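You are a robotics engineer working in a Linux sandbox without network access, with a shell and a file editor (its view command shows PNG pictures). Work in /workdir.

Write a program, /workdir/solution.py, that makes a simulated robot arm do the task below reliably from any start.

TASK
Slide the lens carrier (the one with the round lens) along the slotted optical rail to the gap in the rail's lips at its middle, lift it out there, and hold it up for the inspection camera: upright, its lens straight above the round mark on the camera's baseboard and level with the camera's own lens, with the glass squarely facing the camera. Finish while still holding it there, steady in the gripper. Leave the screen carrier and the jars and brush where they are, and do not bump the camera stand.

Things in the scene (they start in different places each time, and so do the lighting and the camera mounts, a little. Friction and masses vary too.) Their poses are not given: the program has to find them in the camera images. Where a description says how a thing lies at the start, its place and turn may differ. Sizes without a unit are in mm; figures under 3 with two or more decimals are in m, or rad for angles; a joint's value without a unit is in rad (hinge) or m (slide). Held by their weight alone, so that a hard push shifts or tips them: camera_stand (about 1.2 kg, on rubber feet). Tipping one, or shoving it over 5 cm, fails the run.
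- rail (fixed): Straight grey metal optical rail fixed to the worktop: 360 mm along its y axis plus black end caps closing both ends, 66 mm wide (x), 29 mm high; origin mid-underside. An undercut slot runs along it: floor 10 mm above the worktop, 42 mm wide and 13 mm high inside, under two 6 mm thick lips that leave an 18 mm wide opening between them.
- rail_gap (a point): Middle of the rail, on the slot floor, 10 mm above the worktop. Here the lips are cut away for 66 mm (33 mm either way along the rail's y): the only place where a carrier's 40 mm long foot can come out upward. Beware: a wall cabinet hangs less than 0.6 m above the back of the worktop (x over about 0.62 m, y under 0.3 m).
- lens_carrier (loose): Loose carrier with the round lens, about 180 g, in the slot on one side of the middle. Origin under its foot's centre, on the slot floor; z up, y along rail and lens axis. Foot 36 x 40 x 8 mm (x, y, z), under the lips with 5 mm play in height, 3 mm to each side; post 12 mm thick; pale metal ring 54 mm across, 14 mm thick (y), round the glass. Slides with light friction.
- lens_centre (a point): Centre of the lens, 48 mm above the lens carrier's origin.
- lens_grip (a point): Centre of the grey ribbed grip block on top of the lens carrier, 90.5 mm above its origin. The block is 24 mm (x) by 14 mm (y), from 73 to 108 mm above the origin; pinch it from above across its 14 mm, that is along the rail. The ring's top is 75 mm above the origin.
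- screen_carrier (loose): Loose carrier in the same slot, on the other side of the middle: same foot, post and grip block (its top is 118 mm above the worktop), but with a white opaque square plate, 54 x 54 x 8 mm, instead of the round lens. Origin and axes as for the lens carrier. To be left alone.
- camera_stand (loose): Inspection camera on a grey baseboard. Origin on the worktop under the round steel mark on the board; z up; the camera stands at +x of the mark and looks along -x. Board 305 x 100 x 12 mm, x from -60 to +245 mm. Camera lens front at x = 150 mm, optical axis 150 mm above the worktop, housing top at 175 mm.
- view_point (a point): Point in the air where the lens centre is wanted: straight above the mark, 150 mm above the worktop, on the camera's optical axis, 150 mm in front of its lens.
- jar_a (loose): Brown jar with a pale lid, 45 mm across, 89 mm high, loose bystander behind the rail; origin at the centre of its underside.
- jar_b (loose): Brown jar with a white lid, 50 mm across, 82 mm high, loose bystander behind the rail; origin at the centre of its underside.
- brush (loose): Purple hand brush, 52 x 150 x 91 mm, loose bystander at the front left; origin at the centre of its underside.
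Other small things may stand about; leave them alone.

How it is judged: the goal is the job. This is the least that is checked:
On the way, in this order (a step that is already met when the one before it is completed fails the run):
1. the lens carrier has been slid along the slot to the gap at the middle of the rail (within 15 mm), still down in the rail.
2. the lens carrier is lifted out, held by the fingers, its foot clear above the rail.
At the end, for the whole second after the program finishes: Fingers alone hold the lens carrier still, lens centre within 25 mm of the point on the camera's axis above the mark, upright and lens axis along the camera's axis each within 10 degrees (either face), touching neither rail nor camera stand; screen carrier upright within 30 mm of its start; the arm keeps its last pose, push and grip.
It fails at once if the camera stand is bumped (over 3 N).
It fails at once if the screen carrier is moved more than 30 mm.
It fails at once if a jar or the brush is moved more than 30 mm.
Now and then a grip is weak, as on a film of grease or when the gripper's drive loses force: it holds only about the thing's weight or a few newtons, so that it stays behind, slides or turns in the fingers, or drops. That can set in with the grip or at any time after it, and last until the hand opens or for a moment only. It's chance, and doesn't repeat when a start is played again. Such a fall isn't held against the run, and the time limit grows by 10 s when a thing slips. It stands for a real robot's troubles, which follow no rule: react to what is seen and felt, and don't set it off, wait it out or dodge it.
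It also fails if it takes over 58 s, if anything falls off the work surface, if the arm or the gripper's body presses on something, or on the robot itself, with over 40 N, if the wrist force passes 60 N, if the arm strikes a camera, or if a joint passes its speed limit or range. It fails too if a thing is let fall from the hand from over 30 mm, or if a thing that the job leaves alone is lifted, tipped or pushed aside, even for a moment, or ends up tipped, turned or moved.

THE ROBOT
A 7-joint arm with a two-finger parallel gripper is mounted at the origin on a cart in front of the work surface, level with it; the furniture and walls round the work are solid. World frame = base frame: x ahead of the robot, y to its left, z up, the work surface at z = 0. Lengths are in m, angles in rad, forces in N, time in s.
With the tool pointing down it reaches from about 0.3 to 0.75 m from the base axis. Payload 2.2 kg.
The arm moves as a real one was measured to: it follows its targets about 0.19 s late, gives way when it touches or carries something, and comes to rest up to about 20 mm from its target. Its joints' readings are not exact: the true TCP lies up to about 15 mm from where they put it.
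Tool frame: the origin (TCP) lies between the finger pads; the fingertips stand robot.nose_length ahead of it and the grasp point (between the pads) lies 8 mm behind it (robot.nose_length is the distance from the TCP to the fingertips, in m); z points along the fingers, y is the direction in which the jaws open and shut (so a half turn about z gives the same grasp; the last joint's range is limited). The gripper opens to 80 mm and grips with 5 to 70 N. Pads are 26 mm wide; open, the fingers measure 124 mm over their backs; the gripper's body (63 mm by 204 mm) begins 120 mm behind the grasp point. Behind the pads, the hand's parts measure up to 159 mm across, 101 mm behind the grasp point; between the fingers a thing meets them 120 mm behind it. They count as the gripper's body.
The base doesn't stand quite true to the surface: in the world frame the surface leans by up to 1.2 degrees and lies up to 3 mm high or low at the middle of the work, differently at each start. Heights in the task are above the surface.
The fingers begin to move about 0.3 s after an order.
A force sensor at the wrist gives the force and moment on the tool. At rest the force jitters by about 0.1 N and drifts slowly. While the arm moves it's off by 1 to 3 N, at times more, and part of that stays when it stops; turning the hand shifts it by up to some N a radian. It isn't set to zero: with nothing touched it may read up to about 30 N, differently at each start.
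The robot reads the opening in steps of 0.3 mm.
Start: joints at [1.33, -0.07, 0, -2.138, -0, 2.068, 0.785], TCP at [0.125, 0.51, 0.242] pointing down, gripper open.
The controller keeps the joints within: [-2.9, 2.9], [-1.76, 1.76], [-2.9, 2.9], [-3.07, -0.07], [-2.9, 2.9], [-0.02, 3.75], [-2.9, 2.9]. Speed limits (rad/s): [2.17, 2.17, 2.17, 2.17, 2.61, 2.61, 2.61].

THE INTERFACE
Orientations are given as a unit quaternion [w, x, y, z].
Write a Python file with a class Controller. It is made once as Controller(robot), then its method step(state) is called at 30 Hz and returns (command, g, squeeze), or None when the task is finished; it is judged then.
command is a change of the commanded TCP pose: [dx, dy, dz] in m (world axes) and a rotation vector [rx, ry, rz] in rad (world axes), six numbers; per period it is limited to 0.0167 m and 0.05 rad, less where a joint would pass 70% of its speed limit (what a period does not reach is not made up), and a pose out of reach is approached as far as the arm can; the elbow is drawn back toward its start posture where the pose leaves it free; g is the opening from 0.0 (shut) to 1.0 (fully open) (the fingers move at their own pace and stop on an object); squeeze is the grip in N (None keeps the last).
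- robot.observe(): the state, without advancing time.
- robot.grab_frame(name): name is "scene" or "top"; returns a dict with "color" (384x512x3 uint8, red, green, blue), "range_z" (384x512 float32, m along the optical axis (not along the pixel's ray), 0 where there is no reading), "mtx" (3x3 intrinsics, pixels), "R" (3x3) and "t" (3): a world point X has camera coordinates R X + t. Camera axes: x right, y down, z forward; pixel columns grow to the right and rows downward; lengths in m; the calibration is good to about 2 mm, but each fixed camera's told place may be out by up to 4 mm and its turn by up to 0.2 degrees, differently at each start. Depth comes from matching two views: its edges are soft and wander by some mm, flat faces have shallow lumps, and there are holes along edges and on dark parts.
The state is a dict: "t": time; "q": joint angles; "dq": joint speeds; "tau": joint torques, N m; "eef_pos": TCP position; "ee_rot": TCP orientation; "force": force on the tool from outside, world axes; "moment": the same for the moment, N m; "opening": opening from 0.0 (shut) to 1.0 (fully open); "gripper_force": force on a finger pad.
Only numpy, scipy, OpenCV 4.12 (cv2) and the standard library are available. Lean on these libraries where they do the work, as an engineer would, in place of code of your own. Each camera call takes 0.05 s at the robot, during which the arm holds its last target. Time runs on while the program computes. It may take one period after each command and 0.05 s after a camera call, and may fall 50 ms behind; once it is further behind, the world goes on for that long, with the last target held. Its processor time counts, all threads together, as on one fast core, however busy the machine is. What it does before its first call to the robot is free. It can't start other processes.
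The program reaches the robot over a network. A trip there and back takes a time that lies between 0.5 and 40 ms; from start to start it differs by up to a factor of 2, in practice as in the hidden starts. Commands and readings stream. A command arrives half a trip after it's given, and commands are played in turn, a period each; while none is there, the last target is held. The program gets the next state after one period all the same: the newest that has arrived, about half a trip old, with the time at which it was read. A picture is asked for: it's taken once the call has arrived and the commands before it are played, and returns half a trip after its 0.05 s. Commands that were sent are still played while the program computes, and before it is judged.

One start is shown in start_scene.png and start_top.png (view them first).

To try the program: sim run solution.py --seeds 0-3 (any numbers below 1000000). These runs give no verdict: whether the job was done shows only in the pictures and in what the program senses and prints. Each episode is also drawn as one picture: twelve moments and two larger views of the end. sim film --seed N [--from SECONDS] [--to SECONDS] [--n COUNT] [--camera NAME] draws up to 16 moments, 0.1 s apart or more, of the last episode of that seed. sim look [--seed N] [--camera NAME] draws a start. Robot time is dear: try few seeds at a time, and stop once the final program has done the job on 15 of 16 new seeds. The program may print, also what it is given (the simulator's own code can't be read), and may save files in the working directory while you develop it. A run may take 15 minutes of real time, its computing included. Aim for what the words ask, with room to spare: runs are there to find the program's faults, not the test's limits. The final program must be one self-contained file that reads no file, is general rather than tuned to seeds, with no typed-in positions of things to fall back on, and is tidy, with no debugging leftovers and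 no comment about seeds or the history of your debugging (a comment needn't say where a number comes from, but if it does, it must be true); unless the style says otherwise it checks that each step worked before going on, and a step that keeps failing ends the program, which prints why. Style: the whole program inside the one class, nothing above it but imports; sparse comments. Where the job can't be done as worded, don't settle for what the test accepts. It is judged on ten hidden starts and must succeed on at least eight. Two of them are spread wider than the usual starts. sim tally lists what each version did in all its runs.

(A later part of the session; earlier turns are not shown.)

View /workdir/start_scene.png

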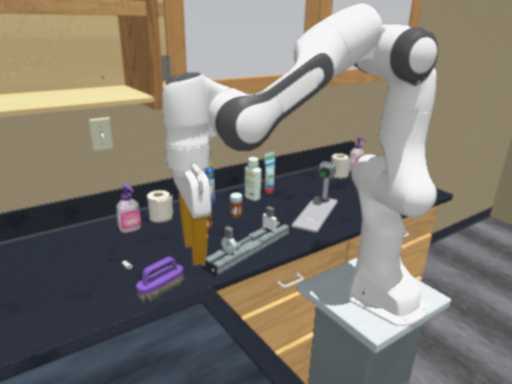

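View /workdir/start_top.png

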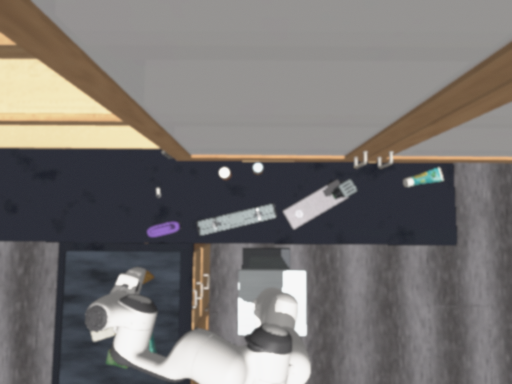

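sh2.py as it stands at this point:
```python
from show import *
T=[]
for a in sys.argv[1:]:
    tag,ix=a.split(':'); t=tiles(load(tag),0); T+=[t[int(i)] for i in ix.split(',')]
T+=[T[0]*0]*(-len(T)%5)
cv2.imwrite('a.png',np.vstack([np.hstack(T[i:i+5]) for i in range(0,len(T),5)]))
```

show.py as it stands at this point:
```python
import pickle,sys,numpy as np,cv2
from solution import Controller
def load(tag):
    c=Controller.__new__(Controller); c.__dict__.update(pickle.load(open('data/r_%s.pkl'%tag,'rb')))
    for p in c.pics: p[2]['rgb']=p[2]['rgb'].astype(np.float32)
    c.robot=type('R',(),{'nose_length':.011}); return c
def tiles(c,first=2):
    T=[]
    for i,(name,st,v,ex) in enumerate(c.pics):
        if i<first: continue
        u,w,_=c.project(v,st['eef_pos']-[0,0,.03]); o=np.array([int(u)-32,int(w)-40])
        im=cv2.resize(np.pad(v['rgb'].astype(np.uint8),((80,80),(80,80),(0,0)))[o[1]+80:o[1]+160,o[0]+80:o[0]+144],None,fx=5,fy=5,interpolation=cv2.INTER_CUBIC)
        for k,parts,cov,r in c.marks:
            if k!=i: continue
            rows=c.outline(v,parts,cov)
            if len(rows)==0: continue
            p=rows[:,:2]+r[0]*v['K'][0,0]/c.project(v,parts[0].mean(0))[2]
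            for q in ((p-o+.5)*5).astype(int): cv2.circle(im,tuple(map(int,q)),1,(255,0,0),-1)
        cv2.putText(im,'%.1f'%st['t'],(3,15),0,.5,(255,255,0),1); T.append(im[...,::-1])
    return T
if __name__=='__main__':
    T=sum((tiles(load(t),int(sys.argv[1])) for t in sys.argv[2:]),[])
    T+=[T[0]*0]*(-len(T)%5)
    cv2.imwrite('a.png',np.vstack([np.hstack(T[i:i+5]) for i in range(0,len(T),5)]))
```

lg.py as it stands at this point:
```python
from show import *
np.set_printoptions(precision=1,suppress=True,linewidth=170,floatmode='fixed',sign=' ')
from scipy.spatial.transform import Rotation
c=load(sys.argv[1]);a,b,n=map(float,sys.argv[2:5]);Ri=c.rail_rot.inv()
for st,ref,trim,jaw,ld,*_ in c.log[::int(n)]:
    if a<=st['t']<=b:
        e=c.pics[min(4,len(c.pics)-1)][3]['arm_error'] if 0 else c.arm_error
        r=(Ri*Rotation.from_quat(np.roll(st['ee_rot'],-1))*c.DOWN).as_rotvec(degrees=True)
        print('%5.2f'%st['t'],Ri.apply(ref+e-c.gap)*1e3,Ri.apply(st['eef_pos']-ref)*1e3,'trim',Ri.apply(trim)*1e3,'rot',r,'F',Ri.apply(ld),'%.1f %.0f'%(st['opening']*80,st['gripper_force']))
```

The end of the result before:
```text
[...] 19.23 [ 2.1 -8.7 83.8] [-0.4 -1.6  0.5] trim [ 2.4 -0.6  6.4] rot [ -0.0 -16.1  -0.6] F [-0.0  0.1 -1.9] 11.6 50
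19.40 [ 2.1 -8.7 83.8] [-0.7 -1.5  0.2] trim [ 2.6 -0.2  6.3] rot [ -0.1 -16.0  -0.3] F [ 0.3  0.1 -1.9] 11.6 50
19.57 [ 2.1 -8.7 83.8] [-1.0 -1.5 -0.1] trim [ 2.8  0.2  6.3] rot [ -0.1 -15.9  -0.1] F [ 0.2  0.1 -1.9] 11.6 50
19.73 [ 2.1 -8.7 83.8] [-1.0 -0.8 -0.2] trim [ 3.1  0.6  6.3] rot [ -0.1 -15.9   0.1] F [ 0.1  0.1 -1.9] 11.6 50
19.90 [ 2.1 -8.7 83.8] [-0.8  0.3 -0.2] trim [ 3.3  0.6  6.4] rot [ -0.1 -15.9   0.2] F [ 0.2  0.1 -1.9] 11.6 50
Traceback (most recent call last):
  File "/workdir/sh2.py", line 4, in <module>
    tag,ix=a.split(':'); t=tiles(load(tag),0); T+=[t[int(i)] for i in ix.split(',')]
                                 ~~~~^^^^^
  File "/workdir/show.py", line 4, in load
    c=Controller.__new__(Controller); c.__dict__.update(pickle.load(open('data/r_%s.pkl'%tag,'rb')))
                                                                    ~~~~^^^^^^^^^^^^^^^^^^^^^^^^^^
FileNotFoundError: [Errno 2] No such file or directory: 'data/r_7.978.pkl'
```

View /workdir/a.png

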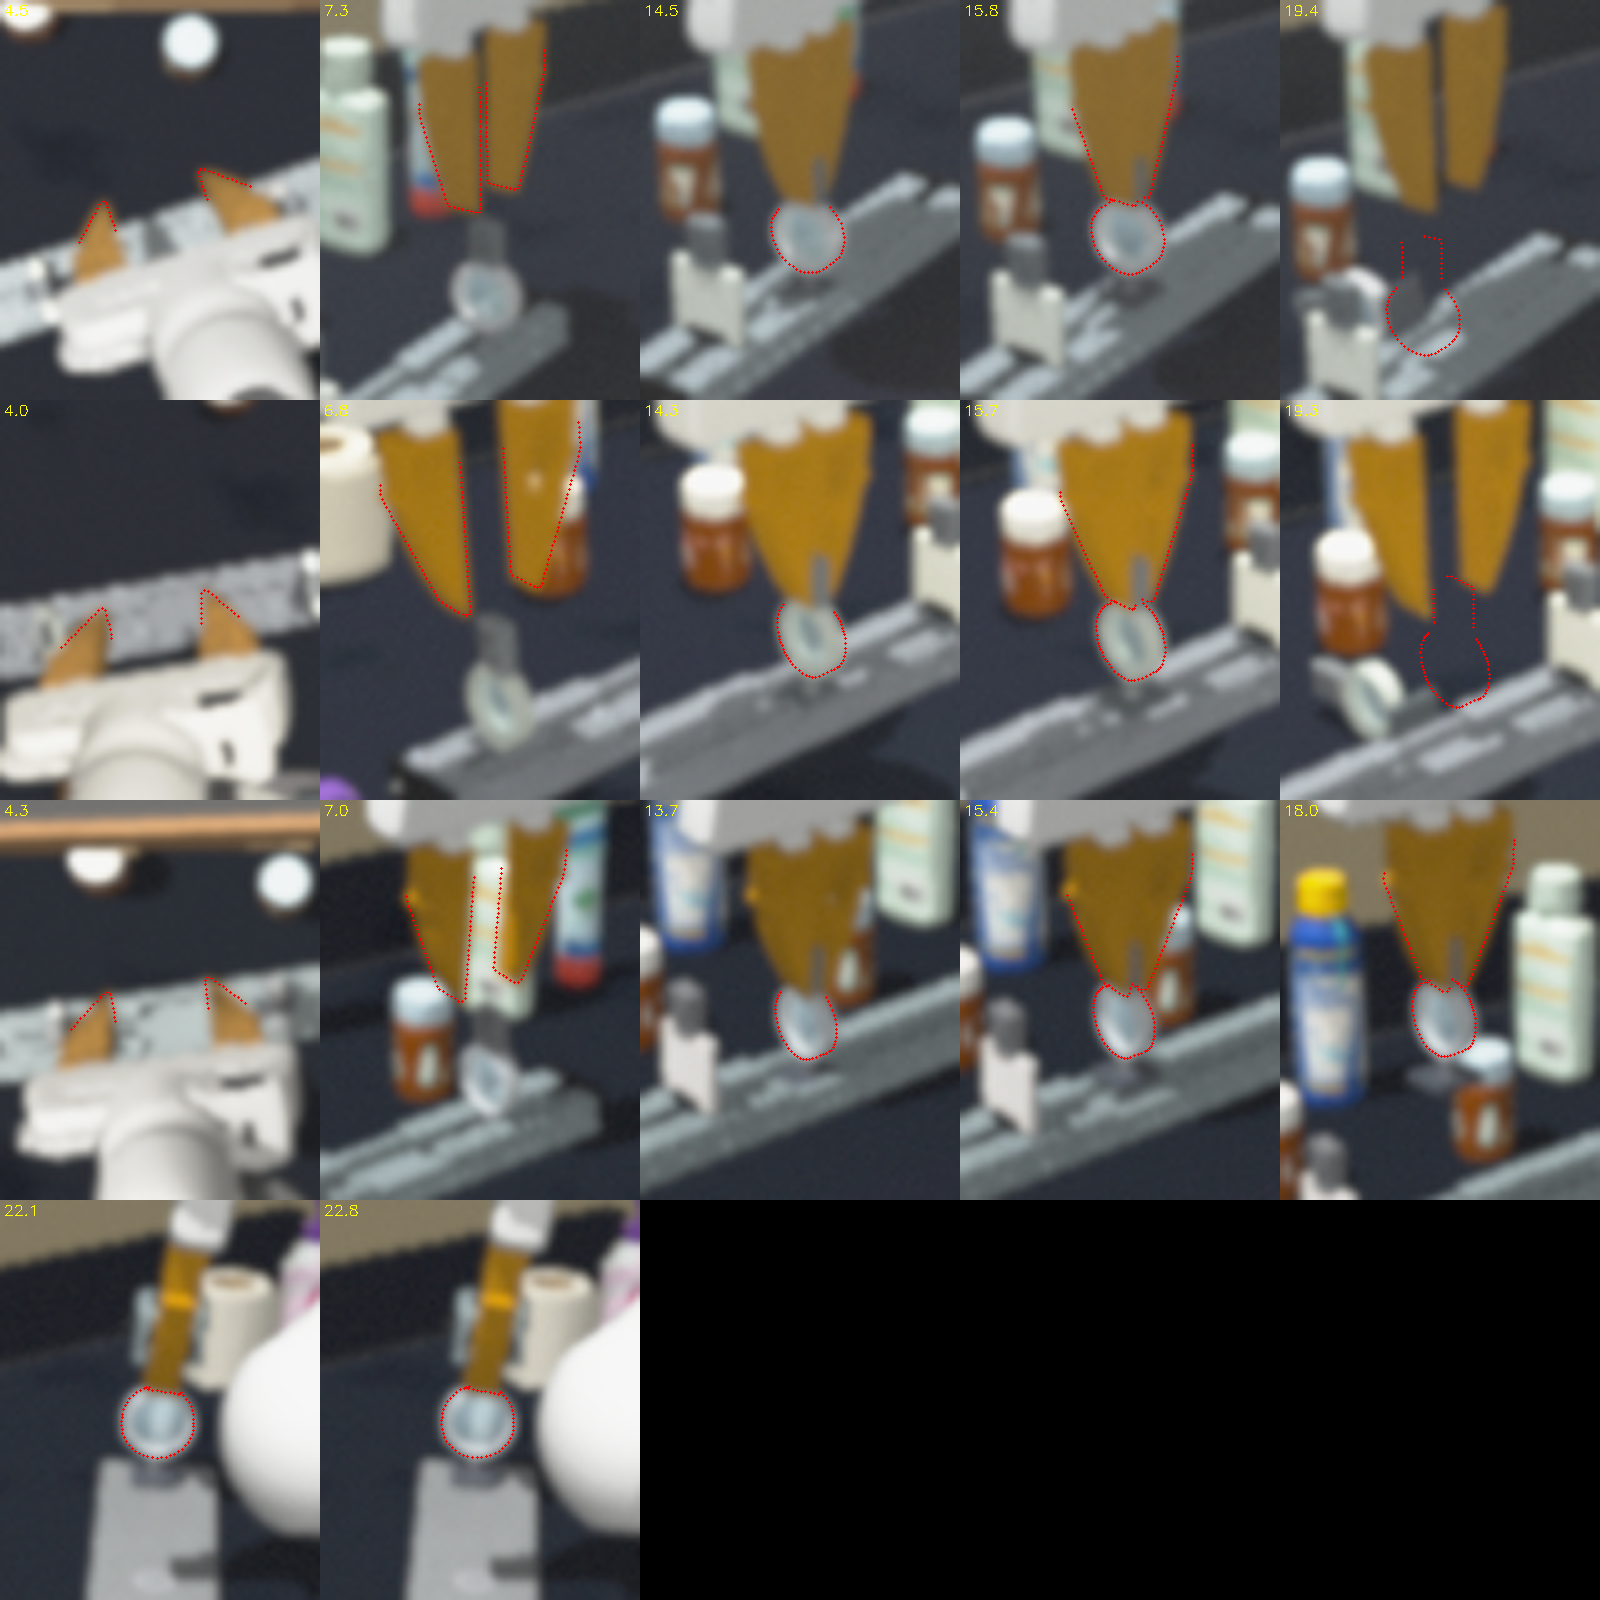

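```bash
cd /workdir; python3 sh2.py 5.599:5,8,9,15,-1 -8.980:9,10,11 4.727:7,-1 -8.868:5,6,7,8,9 3.993:9,11 -19.746:9,11 -0.293:11
```

View /workdir/a.png

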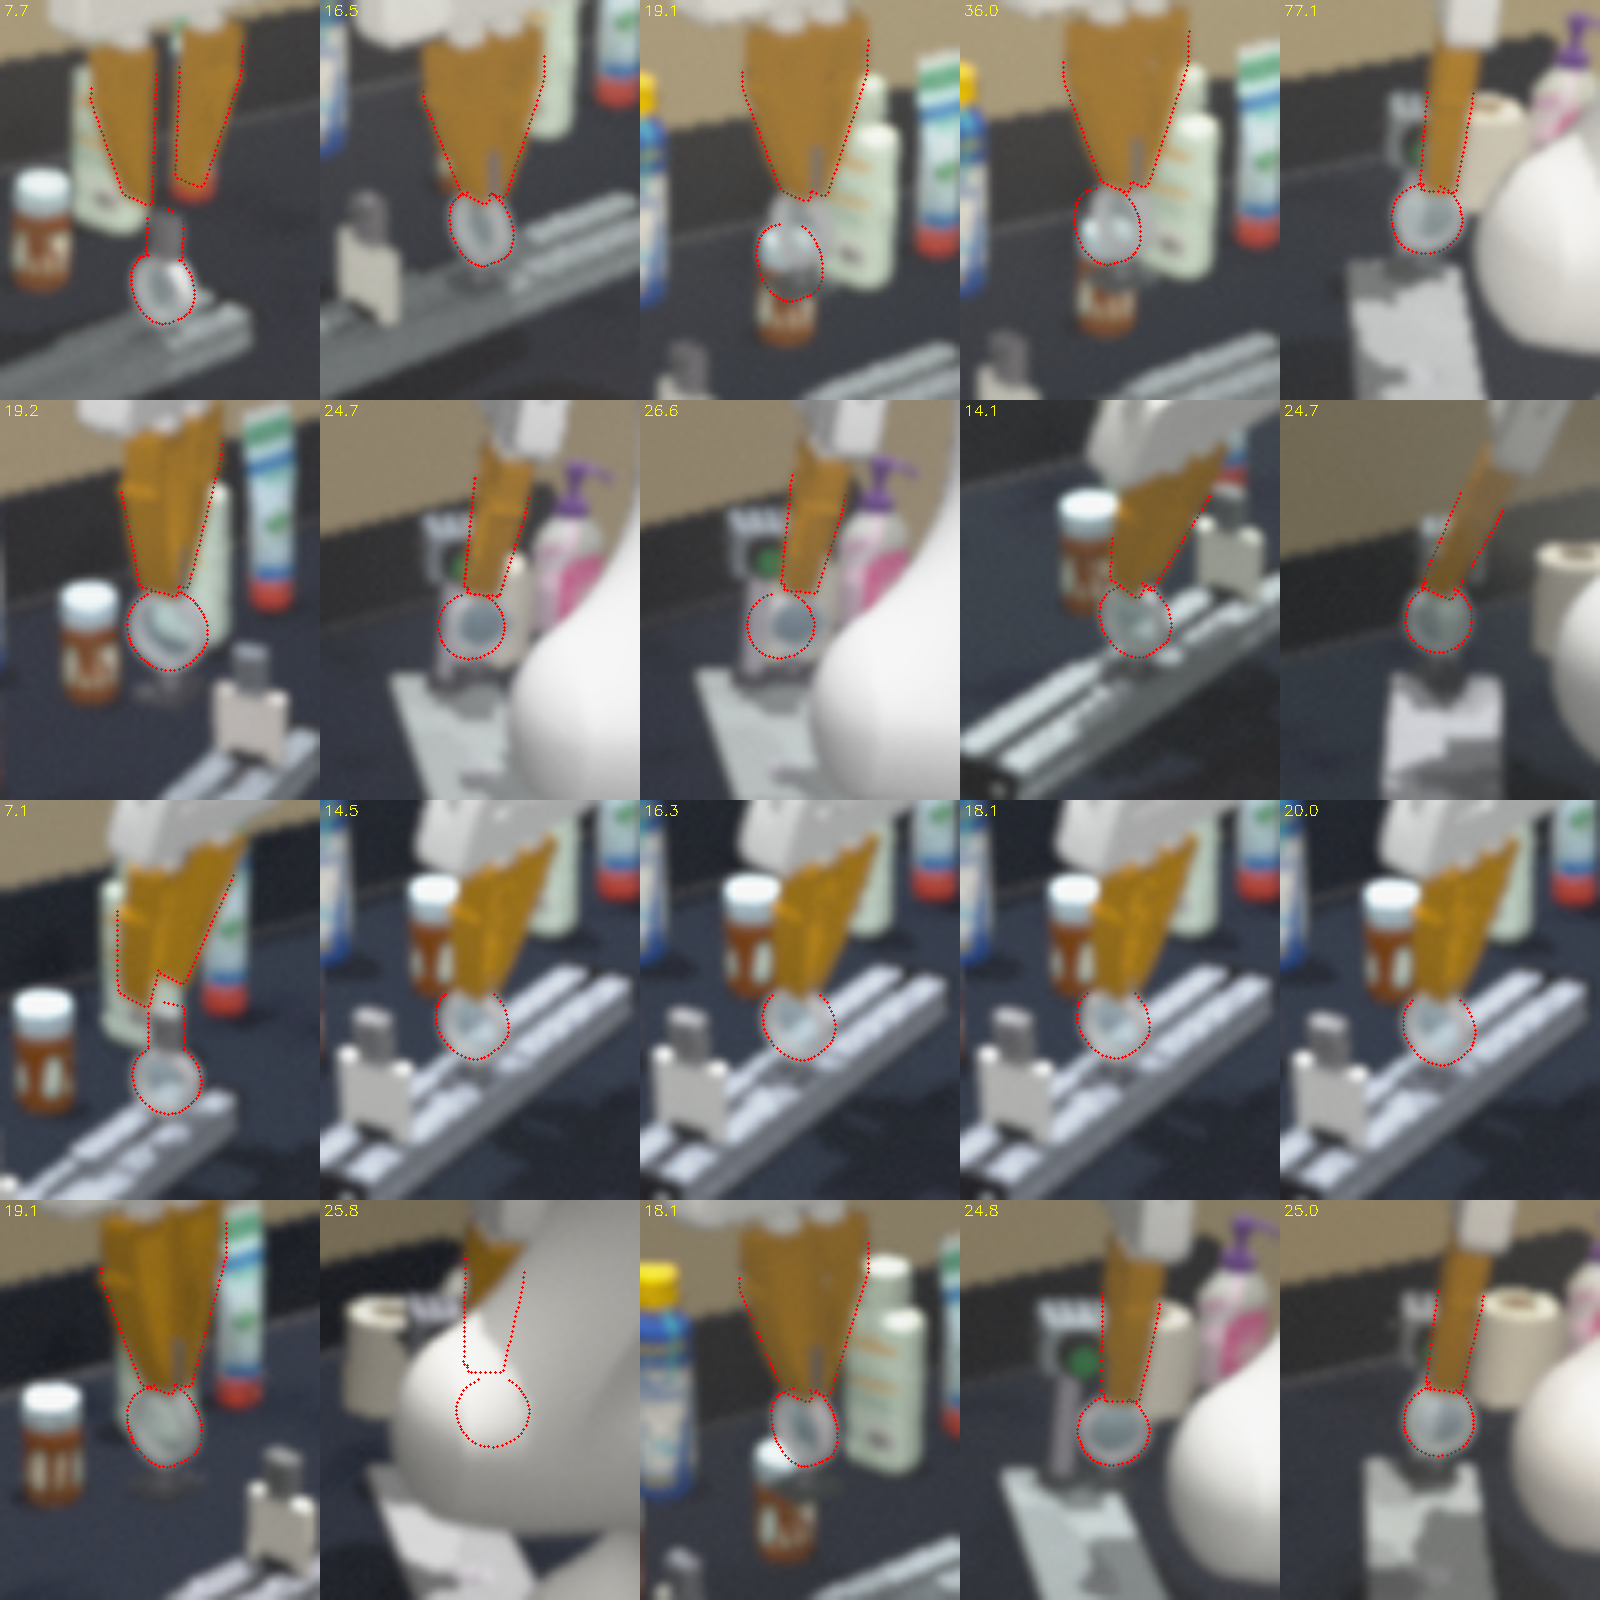

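```bash
cd /workdir; cat > t2.py <<'E'
from show import *
T=[]
for a in '5.599:8,9,15,-1 -8.980:9,10 4.727:9,-1 3.993:9 -19.746:9,11 -0.293:9,11 -0.650:8,9'.split():
    tag,ix=a.split(':');c=load(tag)
    for i in ix.split(','):
        name,st,v,ex=c.pics[int(i)];c.state=st;c.__dict__.update(ex);pl,rot=c.carried()
        u,w,z=c.project(v,pl+[0,0,.048]);o=np.array([int(u)-24,int(w)-28])
        d=v['depth'][o[1]:o[1]+60,o[0]:o[0]+48]-z
        im=cv2.applyColorMap(np.clip(np.nan_to_num(d)/.25*255+70,0,255).astype(np.uint8),cv2.COLORMAP_TURBO);im[np.isnan(d)]=0
        im=cv2.resize(im,None,fx=6,fy=6,interpolation=0)
        for q in ((c.outline(v,c.carrier_parts(pl,rot),c.hand_parts())[:,:2]-o+.5)*6).astype(int): cv2.circle(im,tuple(map(int,q)),1,(255,255,255),-1)
        T.append(im)
cv2.imwrite('a.png',np.vstack([np.hstack(T[i:i+5]) for i in range(0,len(T),5)]))
import glob
for f in glob.glob('data/r_*.pkl'):
    c=load(f[7:-4]);g=np.array([[l[0]['t'],l[0]['gripper_force'],l[0]['opening']*80,l[3]] for l in c.log]);m=(g[:,3]==0)&(g[:,2]<15)
    print(f,np.percentile(g[m,1],[1,10,50,100]).round(1),np.unique(g[m,2].round(1)))
E
python3 t2.py; python3 lg.py 5.599 15 30 6; sim tally
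```

View /workdir/a.png

```text
data/r_8.727.pkl [50.1 50.1 50.1 50.1] [11.6 14.7]
data/r_-0.650.pkl [50. 50. 50. 50.] [11.9 13.8]
data/r_-0.293.pkl [50.  50.  50.  50.3] [11.9 14.7]
data/r_2.600.pkl [50. 50. 50. 50.] [11.6 12.2]
data/r_-19.746.pkl [50.  50.  50.  50.5] [11.9 14.7]
data/r_-8.980.pkl [50. 50. 50. 50.] [11.9 12.2]
data/r_-8.868.pkl [50. 50. 50. 50.] [11.6 11.9 13.8]
data/r_5.599.pkl [35.9 35.9 50.  50.2] [11.3 11.6 11.9 12.2]
data/r_4.727.pkl [50. 50. 50. 50.] [11.9 13.8]
data/r_3.993.pkl [50.  50.  50.  50.4] [11.9 14.7]
15.44 [  4.1   1.4  86.4] [-1.5  1.6 -1.6] trim [ 3.2 -0.6  6.4] rot [-0.1  0.0  0.1] F [ 0.0  0.1 -2.1] 11.9 50
15.64 [  2.5   1.9  93.6] [ 1.2  1.4 -8.0] trim [ 3.7 -1.1  6.5] rot [-0.1 -0.1  0.1] F [-0.3 -0.1 -2.4] 11.9 50
15.84 [  2.5   1.9  93.6] [ 5.3  2.0 -1.8] trim [ 2.4 -1.7  7.1] rot [-0.1 -0.3  0.1] F [-0.7 -0.3 -2.0] 11.9 50
16.04 [  2.5   1.9  93.6] [ 5.0  1.2  1.0] trim [ 0.8 -2.2  7.1] rot [-0.1 -0.3 -0.0] F [-0.4 -0.2 -1.7] 11.9 50
16.24 [  2.5   1.9  93.6] [ 2.8 -1.2  0.3] trim [-0.5 -2.1  6.8] rot [-0.2  0.2 -0.3] F [ 0.2 -0.3 -1.9] 11.9 50
16.44 [  2.5   1.9  93.6] [ 0.0 -2.4 -1.6] trim [-0.7 -1.5  7.2] rot [-0.2  0.5 -0.3] F [ 0.9 -0.2 -2.2] 11.9 50
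16.82 [   2.5    1.9  101.3] [ 0.0 -1.4 -9.2] trim [-0.8 -0.9  7.6] rot [-0.2  0.5 -0.2] F [ 1.6 -0.3 -1.9] 11.9 50
17.02 [   2.5    1.9  122.6] [  0.4  -0.3 -27.9] trim [-0.8 -0.8  8.1] rot [-0.2  0.3 -0.1] F [ 0.5 -0.3 -2.4] 11.9 50
17.23 [   2.5    1.9  151.6] [  4.0   0.6 -37.8] trim [-1.0 -0.8  8.8] rot [-0.1 -0.4 -0.0] F [-0.1  0.1 -2.6] 11.9 50
17.43 [   2.5    1.9  180.6] [  5.6  -0.1 -35.5] trim [-1.3 -0.8  9.3] rot [-0.1 -0.7 -0.2] F [ 0.1 -0.1 -1.9] 11.9 50
17.62 [   2.5    1.9  201.8] [  5.1  -1.6 -24.5] trim [-1.7 -0.7  9.7] rot [-0.1 -0.8 -0.3] F [ 0.2 -0.0 -2.1] 11.9 50
17.82 [   2.5    1.9  209.6] [ 3.9 -2.6 -6.3] trim [-2.5 -0.3  9.8] rot [-0.1 -0.9 -0.4] F [-0.2 -0.0 -1.4] 11.9 50
18.02 [   2.5    1.9  209.6] [ 2.7 -2.6  6.9] trim [-3.5  0.5  8.3] rot [-0.1 -0.8 -0.4] F [ 0.2 -0.4 -1.2] 11.9 50
18.23 [   2.5    1.9  209.6] [ 0.0 -1.4  7.1] trim [-3.9  1.2  5.9] rot [-0.2 -0.4 -0.3] F [ 0.0 -0.4 -1.9] 11.9 50
18.43 [   2.5    1.9  209.6] [-1.9  0.4  4.1] trim [-3.5  1.2  4.1] rot [-0.3  0.1 -0.0] F [ 0.0 -0.0 -1.6] 11.9 50
18.62 [   2.5    1.9  209.6] [-3.1  0.4 -1.5] trim [-2.7  1.0  3.9] rot [-0.3  0.8  0.0] F [-0.1 -0.2 -2.3] 11.9 50
18.82 [   2.5    1.9  209.6] [-3.2 -1.1 -2.9] trim [-1.6  1.2  4.7] rot [-0.3  0.9 -0.1] F [-0.2 -0.1 -2.2] 11.9 50
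19.02 [   2.5    1.9  209.6] [-1.0 -2.1 -2.3] trim [-1.0  1.7  5.6] rot [-0.3  0.6 -0.1] F [-0.2 -0.2 -2.0] 11.9 50
19.42 [   2.5    1.9  209.2] [ 1.0 -1.6 -1.4] trim [-1.1  2.3  6.2] rot [-0.2  0.2 -0.0] F [-0.1 -0.1 -1.8] 11.9 50
19.62 [   2.5    1.9  207.3] [ 1.0 -1.1  0.5] trim [-1.4  2.8  6.7] rot [-0.2  0.2  0.0] F [-0.1 -0.2 -1.8] 11.9 50
19.82 [   2.5    1.9  203.9] [ 0.9 -0.1  3.9] trim [-1.7  2.9  6.9] rot [-0.2  0.2  0.1] F [-0.1 -0.1 -1.9] 11.9 50
20.02 [   2.5    1.9  199.0] [-0.0  0.6  6.8] trim [-1.9  2.8  6.4] rot [-0.1  0.2  0.1] F [-0.1 -0.4 -1.7] 11.9 50
20.22 [   2.5    1.9  192.7] [-3.4  0.2  6.5] trim [-1.4  2.7  6.1] rot [-0.1  0.4  0.1] F [-0.0 -0.0 -1.9] 11.9 50
20.42 [   2.5    1.9  185.3] [-5.3 -0.3  5.6] trim [-0.1  2.7  6.4] rot [-0.1  0.6  0.1] F [ 0.0 -0.1 -2.1] 11.9 50
20.62 [   2.5    1.9  176.8] [-4.5 -0.5  6.9] trim [ 1.1  2.8  6.8] rot [-0.1  0.4 -0.0] F [ 0.0 -0.3 -1.6] 11.9 50
20.82 [   2.5    1.9  167.6] [-3.3 -0.5  8.7] trim [ 2.0  3.0  7.0] rot [-0.0  0.3 -0.0] F [ 0.1 -0.3 -2.1] 11.9 50
21.02 [   2.5    1.9  157.9] [-2.5 -0.3  9.7] trim [ 2.7  3.1  7.1] rot [-0.0  0.2  0.0] F [ 0.0 -0.3 -1.9] 11.9 50
21.22 [   2.5    1.9  147.9] [-2.0  0.2 10.2] trim [ 3.2  3.1  7.0] rot [ 0.0  0.1  0.1] F [-0.0 -0.1 -1.7] 11.9 50
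21.42 [   2.5    1.9  137.9] [-1.8  0.7 10.3] trim [ 3.6  3.0  7.0] rot [ 0.0  0.1  0.1] F [-0.1 -0.1 -1.7] 11.9 50
21.62 [   2.5    1.9  128.1] [-1.6  0.8 10.0] trim [ 4.0  2.8  6.9] rot [ 0.0  0.1  0.1] F [ 0.2 -0.1 -2.0] 11.9 50
21.82 [   2.5    1.9  118.8] [-1.5  0.6  9.5] trim [ 4.3  2.6  6.9] rot [ 0.0  0.0  0.1] F [ 0.1 -0.1 -2.2] 11.9 50
22.02 [   2.5    1.9  110.2] [-1.3  0.5  8.6] trim [ 4.6  2.5  6.9] rot [ 0.0  0.0  0.1] F [-0.1 -0.4 -1.9] 11.9 50
22.22 [   2.5    1.9  102.6] [-1.2  0.3  7.4] trim [ 4.9  2.4  6.9] rot [ 0.0  0.0  0.0] F [ 0.0 -0.3 -1.9] 11.9 50
22.42 [  2.5   1.9  96.1] [-1.0  0.2  6.0] trim [ 5.2  2.3  7.0] rot [ 0.0  0.0  0.0] F [ 0.1 -0.1 -1.7] 11.9 50
22.62 [  2.5   1.9  91.0] [-0.4  0.3  5.0] trim [ 5.5  2.3  7.1] rot [ 0.0 -0.1  0.0] F [ 0.1 -0.4 -1.0] 11.9 50
22.82 [  2.5   1.9  87.3] [-0.1  0.3  4.9] trim [ 5.5  2.2  6.7] rot [ 0.0 -0.2  0.0] F [ 0.1 -0.2 -1.6] 11.9 50
23.02 [  2.5   1.9  85.1] [ 0.1  0.3  1.1] trim [ 5.5  2.1  6.8] rot [ 0.0 -0.1  0.0] F [ 0.3 -0.0 -1.8] 11.9 50
23.22 [  2.5   1.9  84.6] [ 0.3  0.3 -1.1] trim [ 5.4  2.0  7.3] rot [ 0.0 -0.0  0.0] F [-0.0 -0.0  0.1] 11.9 50
23.42 [  2.5   1.9  84.6] [ 0.4  0.3 -1.1] trim [ 5.3  1.9  7.7] rot [ 0.0 -0.1  0.0] F [-0.1 -0.1 -0.3] 11.9 50
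23.62 [  2.5   1.9  84.6] [ 0.4  0.3 -1.1] trim [ 5.2  1.9  8.0] rot [ 0.0 -0.1  0.0] F [-0.1 -0.1 -0.3] 11.9 50
23.82 [  2.5   1.9  84.6] [ 0.4  0.3 -1.1] trim [ 5.2  1.9  8.0] rot [ 0.0 -0.1  0.0] F [-0.1 -0.1 -0.3] 11.9 50
24.02 [  2.5   1.9  84.6] [ 0.4  0.3 -1.1] trim [ 5.2  1.9  8.0] rot [ 0.0 -0.1  0.0] F [-0.0 -0.2 -0.6] 14.7 0
24.22 [  2.5   1.9  84.6] [ 0.4  0.2 -1.1] trim [ 5.2  1.9  8.0] rot [ 0.0 -0.1  0.0] F [-0.0 -0.2 -0.0] 33.1 0
24.42 [  2.5   1.9  84.6] [ 0.4  0.2 -1.1] trim [ 5.2  1.9  8.0] rot [ 0.0 -0.1  0.0] F [ 0.0 -0.3  0.0] 49.0 0
24.62 [  2.5   1.9  85.2] [ 0.4  0.2 -1.7] trim [ 5.2  1.8  8.0] rot [ 0.0 -0.1  0.0] F [-0.0 -0.3  0.1] 49.9 0
24.82 [   2.5    1.9  109.6] [  0.5   0.2 -25.8] trim [ 5.1  1.8  8.3] rot [ 0.0 -0.1  0.0] F [ 0.0 -0.3 -0.1] 49.9 0
25.02 [   2.5    1.9  133.9] [  9.2   0.7 -32.8] trim [ 4.8  1.8  8.7] rot [ 0.2 -1.2 -0.1] F [-0.2 -0.1 -1.0] 49.9 0
25.22 [   2.5    1.9  134.6] [ 14.0   0.4   0.2] trim [ 1.7  1.6  9.6] rot [ 0.3 -1.8 -0.2] F [ 0.1 -0.1 -0.0] 49.9 0
25.42 [   2.5    1.9  134.6] [ 10.1   0.0  13.0] trim [-2.3  1.6  6.4] rot [ 0.3 -1.6 -0.2] F [ 0.1 -0.2  0.8] 49.9 0
25.62 [   2.5    1.9  134.6] [ 1.1 -0.6  7.3] trim [-4.0  1.7  3.1] rot [ 0.1 -0.3 -0.1] F [ 0.4 -0.3  0.6] 49.9 0
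25.82 [   2.5    1.9  134.6] [-8.8 -0.4 -2.5] trim [-2.3  1.9  2.7] rot [-0.1  1.0  0.0] F [-0.5 -0.3  0.0] 49.9 0
26.02 [   2.5    1.9  134.6] [-10.5   0.1  -6.0] trim [ 1.0  1.9  4.3] rot [-0.1  1.4  0.1] F [-0.0 -0.0 -0.1] 49.9 0
26.22 [   2.5    1.9  134.6] [-4.2  0.9 -2.3] trim [ 3.4  1.8  5.7] rot [ 0.0  0.4  0.1] F [-0.1 -0.1 -0.1] 49.9 0
26.42 [   2.5    1.9  134.6] [ 4.4  1.9  3.9] trim [ 3.0  1.2  5.2] rot [ 0.2 -0.7  0.1] F [ 0.0 -0.3  0.2] 49.9 0
26.80 [   2.7    1.8  134.3] [ 5.3  0.4  4.4] trim [ 1.2  0.8  3.7] rot [ 0.2 -0.8 -0.1] F [ 0.1 -0.2  0.1] 49.9 0
27.00 [   3.5    1.7  133.7] [ 4.1  0.4  3.9] trim [-0.5  0.7  2.6] rot [ 0.2 -0.7 -0.1] F [-0.1 -0.1 -0.1] 49.9 0
27.20 [   3.5    1.7  133.7] [ 3.6  0.2  2.2] trim [-1.7  0.6  1.7] rot [ 0.1 -0.5 -0.1] F [-0.0 -0.1  0.2] 49.9 0
27.40 [   3.5    1.7  133.7] [ 2.0 -0.1 -0.9] trim [-2.6  0.6  1.5] rot [ 0.1 -0.1 -0.1] F [ 0.1 -0.0  0.1] 49.9 0
27.60 [   3.5    1.7  133.7] [-0.4 -0.4 -3.3] trim [-2.8  0.7  2.3] rot [ 0.0  0.2 -0.1] F [ 0.1 -0.0  0.1] 49.9 0
27.80 [   3.5    1.7  133.7] [-0.7 -0.4 -3.5] trim [-2.6  0.8  3.4] rot [ 0.0  0.2 -0.1] F [-0.0 -0.2  0.0] 49.9 0
28.00 [   3.5    1.7  133.7] [-0.6 -0.4 -3.5] trim [-2.4  1.0  4.5] rot [ 0.0  0.2 -0.1] F [ 0.1 -0.1  0.1] 49.9 0
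28.20 [   3.5    1.7  133.7] [-0.1 -0.3 -1.9] trim [-2.3  1.1  5.4] rot [ 0.1  0.0 -0.1] F [ 0.0 -0.2  0.1] 49.9 0
28.40 [   3.5    1.7  133.7] [ 0.7  0.4  0.5] trim [-2.4  1.1  5.6] rot [ 0.1 -0.2 -0.0] F [ 0.1 -0.1  0.1] 49.9 0
28.78 [   3.5    1.7  130.3] [-0.1  0.7  4.4] trim [-2.5  0.9  5.3] rot [ 0.1 -0.1  0.0] F [-0.0 -0.0 -0.2] 49.9 0
28.98 [   3.3    1.8  118.4] [-1.1  0.5 15.0] trim [-2.4  0.7  4.8] rot [ 0.1  0.0  0.0] F [ 0.1  0.0  0.3] 49.9 0
29.18 [   3.2    1.9  102.6] [-5.6 -0.3 20.6] trim [-1.7  0.7  4.2] rot [-0.0  0.8  0.0] F [-0.0 -0.4  0.0] 49.9 0
29.38 [  3.0   2.0  88.8] [-6.0  0.0 18.2] trim [-0.7  0.7  3.4] rot [-0.1  0.9  0.1] F [-0.3  0.0  0.0] 49.9 0
29.58 [  3.0   2.1  82.3] [-5.7  0.8  8.0] trim [ 0.6  0.5  2.8] rot [-0.1  0.9  0.2] F [ 0.1 -0.0 -0.2] 49.9 0
29.78 [  3.0   2.1  82.1] [-4.9  1.0 -2.5] trim [ 2.3  0.2  3.1] rot [-0.1  0.8  0.2] F [-0.4 -0.2 -0.5] 49.9 0
29.98 [  3.0   2.1  82.1] [-3.0  1.2 -4.2] trim [ 3.5 -0.1  4.4] rot [-0.1  0.5  0.2] F [-0.2 -0.1 -0.1] 49.9 0
version 1, cap.py: 8 runs, on seeds 0-7; peak wrist force 0 N, highest fall 0 mm, largest shift of a thing to be left alone 0 mm
version 2, probe.py: 3 runs, on seeds 0-2; peak wrist force 2 N, highest fall 0 mm, largest shift of a thing to be left alone 0 mm
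version 3, dev.py: 3 runs, on seeds 0-2; peak wrist force 6 N, highest fall 2 mm, largest shift of a thing to be left alone 0 mm
version 4, dev.py: 8 runs, on seeds 3-10; peak wrist force 6 N, highest fall 3 mm, largest shift of a thing to be left alone 0 mm
The program as it stands hasn't run.
```

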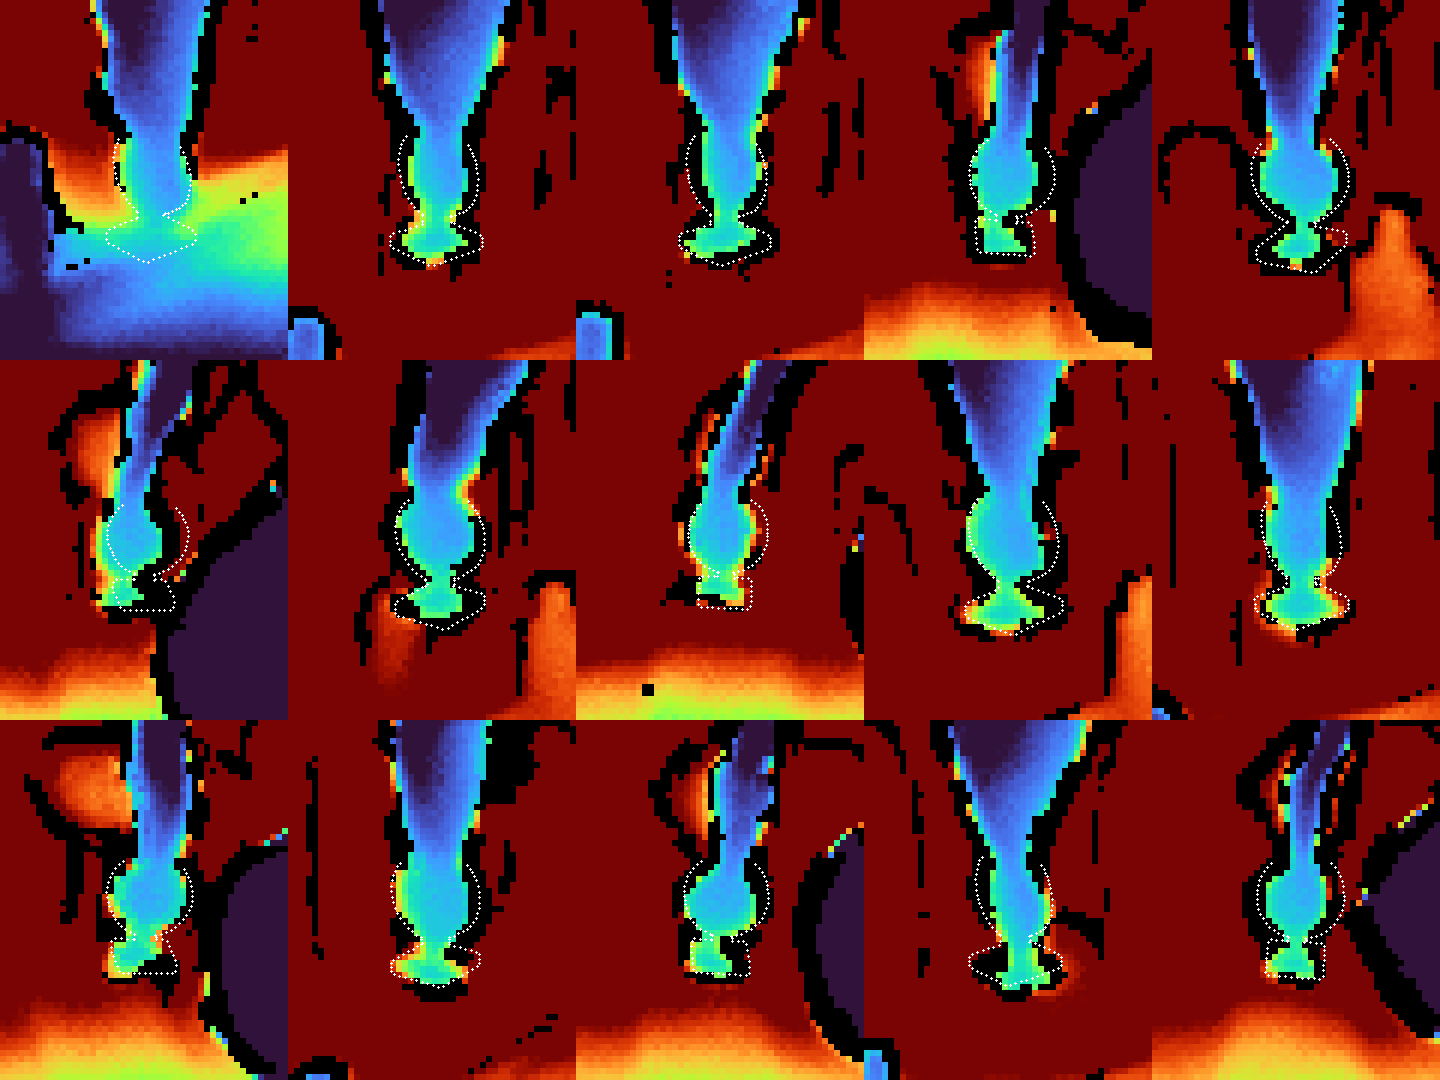

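```bash
cd /workdir; cat > t3.py <<'E'
from show import *
from scipy.spatial.transform import Rotation as Ro
from scipy.optimize import least_squares
exec(open('ident.py').read().split("q0=")[0])
c=load('5.599');last=None
for l in c.log:
    k=(round(l[0]['gripper_force']/2)*2,l[3])
    if k!=last: print('%.2f'%l[0]['t'],l[0]['gripper_force'],l[0]['opening']*80,l[3],end=' | ');last=k
print()
q0=np.array([1.33,-.07,0,-2.138,0,2.068,.785]);p0,r0,_=kin(q0)
for tag in '5.599 -8.868 4.727 -19.746 3.993 -8.980 -0.293'.split():
    c=load(tag);s0=c.log[0][0];t=np.array([l[0]['t'] for l in c.log]);M=np.array([l[0]['q'] for l in c.log]);V=np.array([l[0]['dq'] for l in c.log])
    Q=[]
    for k,l in enumerate(c.log):
        p=l[5]+p0-s0['eef_pos'];r=l[6]*Ro.from_quat(np.roll(s0['ee_rot'],-1)).inv()*r0;q=M[min(k+6,len(M)-1)].copy()
        for _ in range(2):
            a,b,J=kin(q);q=q+np.linalg.pinv(J)@np.r_[p-a,(r*b.inv()).as_rotvec()]
        Q.append(q)
    Q=np.array(Q);ok=np.r_[np.zeros(8,bool),t[8:]-t[:-8]<.3]
    for lag in (2,3):
      out=[]
      for j in range(7):
        e=np.roll(Q[:,j],lag)-M[:,j];m=ok&(abs(V[:,j])>.012)
        A=np.c_[np.sign(V[m,j]),V[m,j],np.ones(m.sum())];x=np.linalg.lstsq(A,e[m],rcond=None)[0];out.append(np.r_[x*1e3,(e[m]-A@x).std()*1e3])
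      if lag==2: print(tag,lag,*np.array(out).T.round(1),sep=' ')
    pickle.dump((t,Q,M,V),open('data/j_%s.pkl'%tag,'wb'))
E
python3 t3.py
```

```text
0.00 0.0 79.88869565217391 1.0 | 4.88 0.0 79.88869565217391 0.625 | 10.45 0.0 49.89217391304347 0.0 | 11.22 36.255983586131606 12.243478260869567 0.0 | 11.25 49.998902893413764 11.937391304347827 0.0 | 23.62 49.99974089766296 11.937391304347827 0.625 | 23.98 20.50111970873587 12.855652173913043 0.625 | 24.02 0.0 14.692173913043478 0.625 | 31.15 0.0 49.89217391304347 0.0 | 31.92 36.97333871586579 12.243478260869567 0.0 | 31.95 49.99984112962659 11.937391304347827 0.0 | 35.44 38.8846397921202 11.937391304347827 0.0 | 35.48 36.62797935597894 11.937391304347827 0.0 | 39.96 50.24062718529096 11.631304347826088 0.0 | 41.56 49.99757100288371 11.631304347826088 0.625 | 41.92 23.225310730996966 12.549565217391304 0.625 | 41.96 0.0 14.692173913043478 0.625 | 49.02 0.0 49.89217391304347 0.0 | 49.79 33.97040171650076 12.243478260869567 0.0 | 49.83 50.00042921310424 11.631304347826088 0.0 | 59.29 49.999845540526024 11.325217391304347 0.625 | 59.66 23.121141124472047 12.549565217391304 0.625 | 59.69 0.0 14.38608695652174 0.625 | 66.12 0.0 49.89217391304347 0.0 | 66.89 32.64635116050272 12.243478260869567 0.0 | 66.92 49.99996736418737 11.325217391304347 0.0 | 
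5.599 2 [ 0.9  9.6 -0.9  5.  15.4 21.4 32.8] [207.4 232.2 191.9 262.  187.9 199.9 181.5] [  2.9 -18.4  -1.    0.4  -1.3 -10.    4.1] [ 6.4 16.8  8.3 13.8  7.8 11.4 10.1]
-8.868 2 [-1.  19.6 -0.4 15.2 19.3 20.6 30.7] [196.8 226.4 167.2 237.  155.8 186.  170.1] [  3.1 -19.4  -1.9  -1.2  -2.9  -8.5   6.4] [ 6.1 15.8  7.4 17.7  9.   8.7  9.6]
4.727 2 [13.3 19.4  7.6  9.5 13.  19.9 28.1] [174.1 227.5 170.4 255.3 197.7 201.8 178.2] [  6.9 -17.6  -2.    1.7  -5.9 -10.3   5.5] [13.1 16.  12.8 16.   9.1  9.5 11.2]
-19.746 2 [ 2.3 15.8 -1.  14.1 18.2 23.9 33.6] [197.3 233.  188.5 244.  172.1 185.5 173.9] [  3.7 -18.1  -0.1   2.6  -0.8 -11.3   4. ] [ 6.3 20.   8.5 18.7  7.  12.4 10.3]
3.993 2 [ 5.  16.8  2.9 12.  15.3 21.4 31.2] [188.  234.  167.5 251.4 176.2 192.4 178.2] [  4.  -19.3  -1.7   1.1  -2.  -10.8   5. ] [ 9.8 19.7  9.2 16.8  7.4 12.8  6.3]
-8.980 2 [ 0.6 14.9  3.4 14.2 10.9 25.9 25.6] [199.2 254.  174.9 267.3 209.5 194.7 193.2] [  2.4 -17.7  -3.8   0.8  -2.1 -11.4   0.8] [ 7.4 18.6  7.1 17.7  9.5 11.7 10.5]
-0.293 2 [ 2.3 16.7  2.9 16.2 14.8 23.3 27.9] [193.6 234.8 156.9 236.4 177.8 186.9 183.5] [  4.5 -17.7  -3.6  -1.6  -4.  -10.6   6.6] [ 6.3 20.3  6.  19.5  8.5 11.7 10.3]
```

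```bash
cd /workdir; cat > t4.py <<'E'
import pickle,numpy as np
from scipy.optimize import least_squares
np.set_printoptions(precision=1,suppress=True,linewidth=170)
def sim(par,tt,U,q0):
    m,c,b,g,d=par; q=q0.copy();v=np.zeros(7);dt=tt[1]-tt[0];out=[]
    Ud=np.array([np.interp(tt-d[j],tt,U[:,j]) for j in range(7)]).T
    for u in Ud:
        p=m*v+dt*(u-q-g); v=np.sign(p)*np.maximum(abs(p)-dt*b,0)/(m+dt*c); q=q+dt*v; out.append(q)
    return np.array(out)
for tag in '5.599 -8.868 -19.746 3.993'.split():
    t,Q,M,V=pickle.load(open('data/j_%s.pkl'%tag,'rb'));k=(t<27)&(t>.1);t,Q,M=t[k],Q[k],M[k]
    tt=np.arange(t[0],t[-1],.01);U=Q[np.searchsorted(t,tt,side='right')-1]
    f=lambda x:(lambda o:np.array([np.interp(t,tt,o[:,j]) for j in range(7)]).T-M)(sim(x.reshape(5,7),tt,U,M[0]))
    x=np.repeat([.01,.2,.01,0,.06],7)
    sp=np.tile(np.eye(7),(len(t),5))
    r=least_squares(lambda x:f(x).ravel(),x,x_scale=np.repeat([.003,.02,.003,.003,.02],7),jac_sparsity=sp,bounds=(np.repeat([1e-4,0,0,-1,0],7),np.inf),max_nfev=20,diff_step=1e-3,loss='soft_l1',f_scale=.003)
    print(tag);print(r.x.reshape(5,7)*1e3,f(r.x).std(0)*1e3)
E
python3 t4.py
```

```text
5.599
[[  5.    7.4  12.3   0.5  10.2   7.8   5.9]
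 [193.9 172.7 170.2 146.3 191.6 155.3 138.7]
 [  1.1  12.5   1.6  10.6  21.6  22.7  35.8]
 [  0.7 -19.8  -0.6   2.2   1.5 -10.2   1.7]
 [ 78.  155.   54.5 184.   43.9 112.4 104.3]] [3.9 7.4 6.1 6.8 3.3 4.7 3. ]
-8.868
[[ 29.9   0.2  10.7   6.8   8.    0.1   4.7]
 [246.6 131.4 223.1 136.9 190.6  75.  181.7]
 [  0.8  16.6   0.   18.1  23.1  20.6  35.6]
 [  1.7 -21.8  -1.1  -1.7  -0.2 -10.    2.4]
 [  0.  176.5   0.  163.7  17.6 180.4  47.9]] [4.4 3.5 5.5 5.8 6.2 3.6 7.1]
-19.746
[[  3.5   8.3   6.4  17.9   1.7   0.6   3.8]
 [170.  162.5 146.9 205.4 128.8  94.1 120. ]
 [  0.8  16.4   0.1  19.9  20.5  22.9  32.6]
 [  2.3 -19.3  -1.8   2.2   0.4 -13.4   1.5]
 [ 92.6 155.7 101.7  98.6 104.1 168.8 116.4]] [4.9 7.  6.1 7.7 3.8 5.9 3.6]
3.993
[[ 11.3   9.2   6.1   4.6   6.8   0.2   0.1]
 [162.6 162.1 136.3 151.4 156.2 125.2  88.9]
 [  6.2  17.2   3.6  15.7  19.   19.2  30.5]
 [  4.5 -20.3  -4.1   1.2  -0.5 -11.7   4.8]
 [ 87.1 151.8  89.5 165.6  71.2 149.4 150.1]] [7.1 6.4 8.2 6.8 3.8 5.6 5.4]
```

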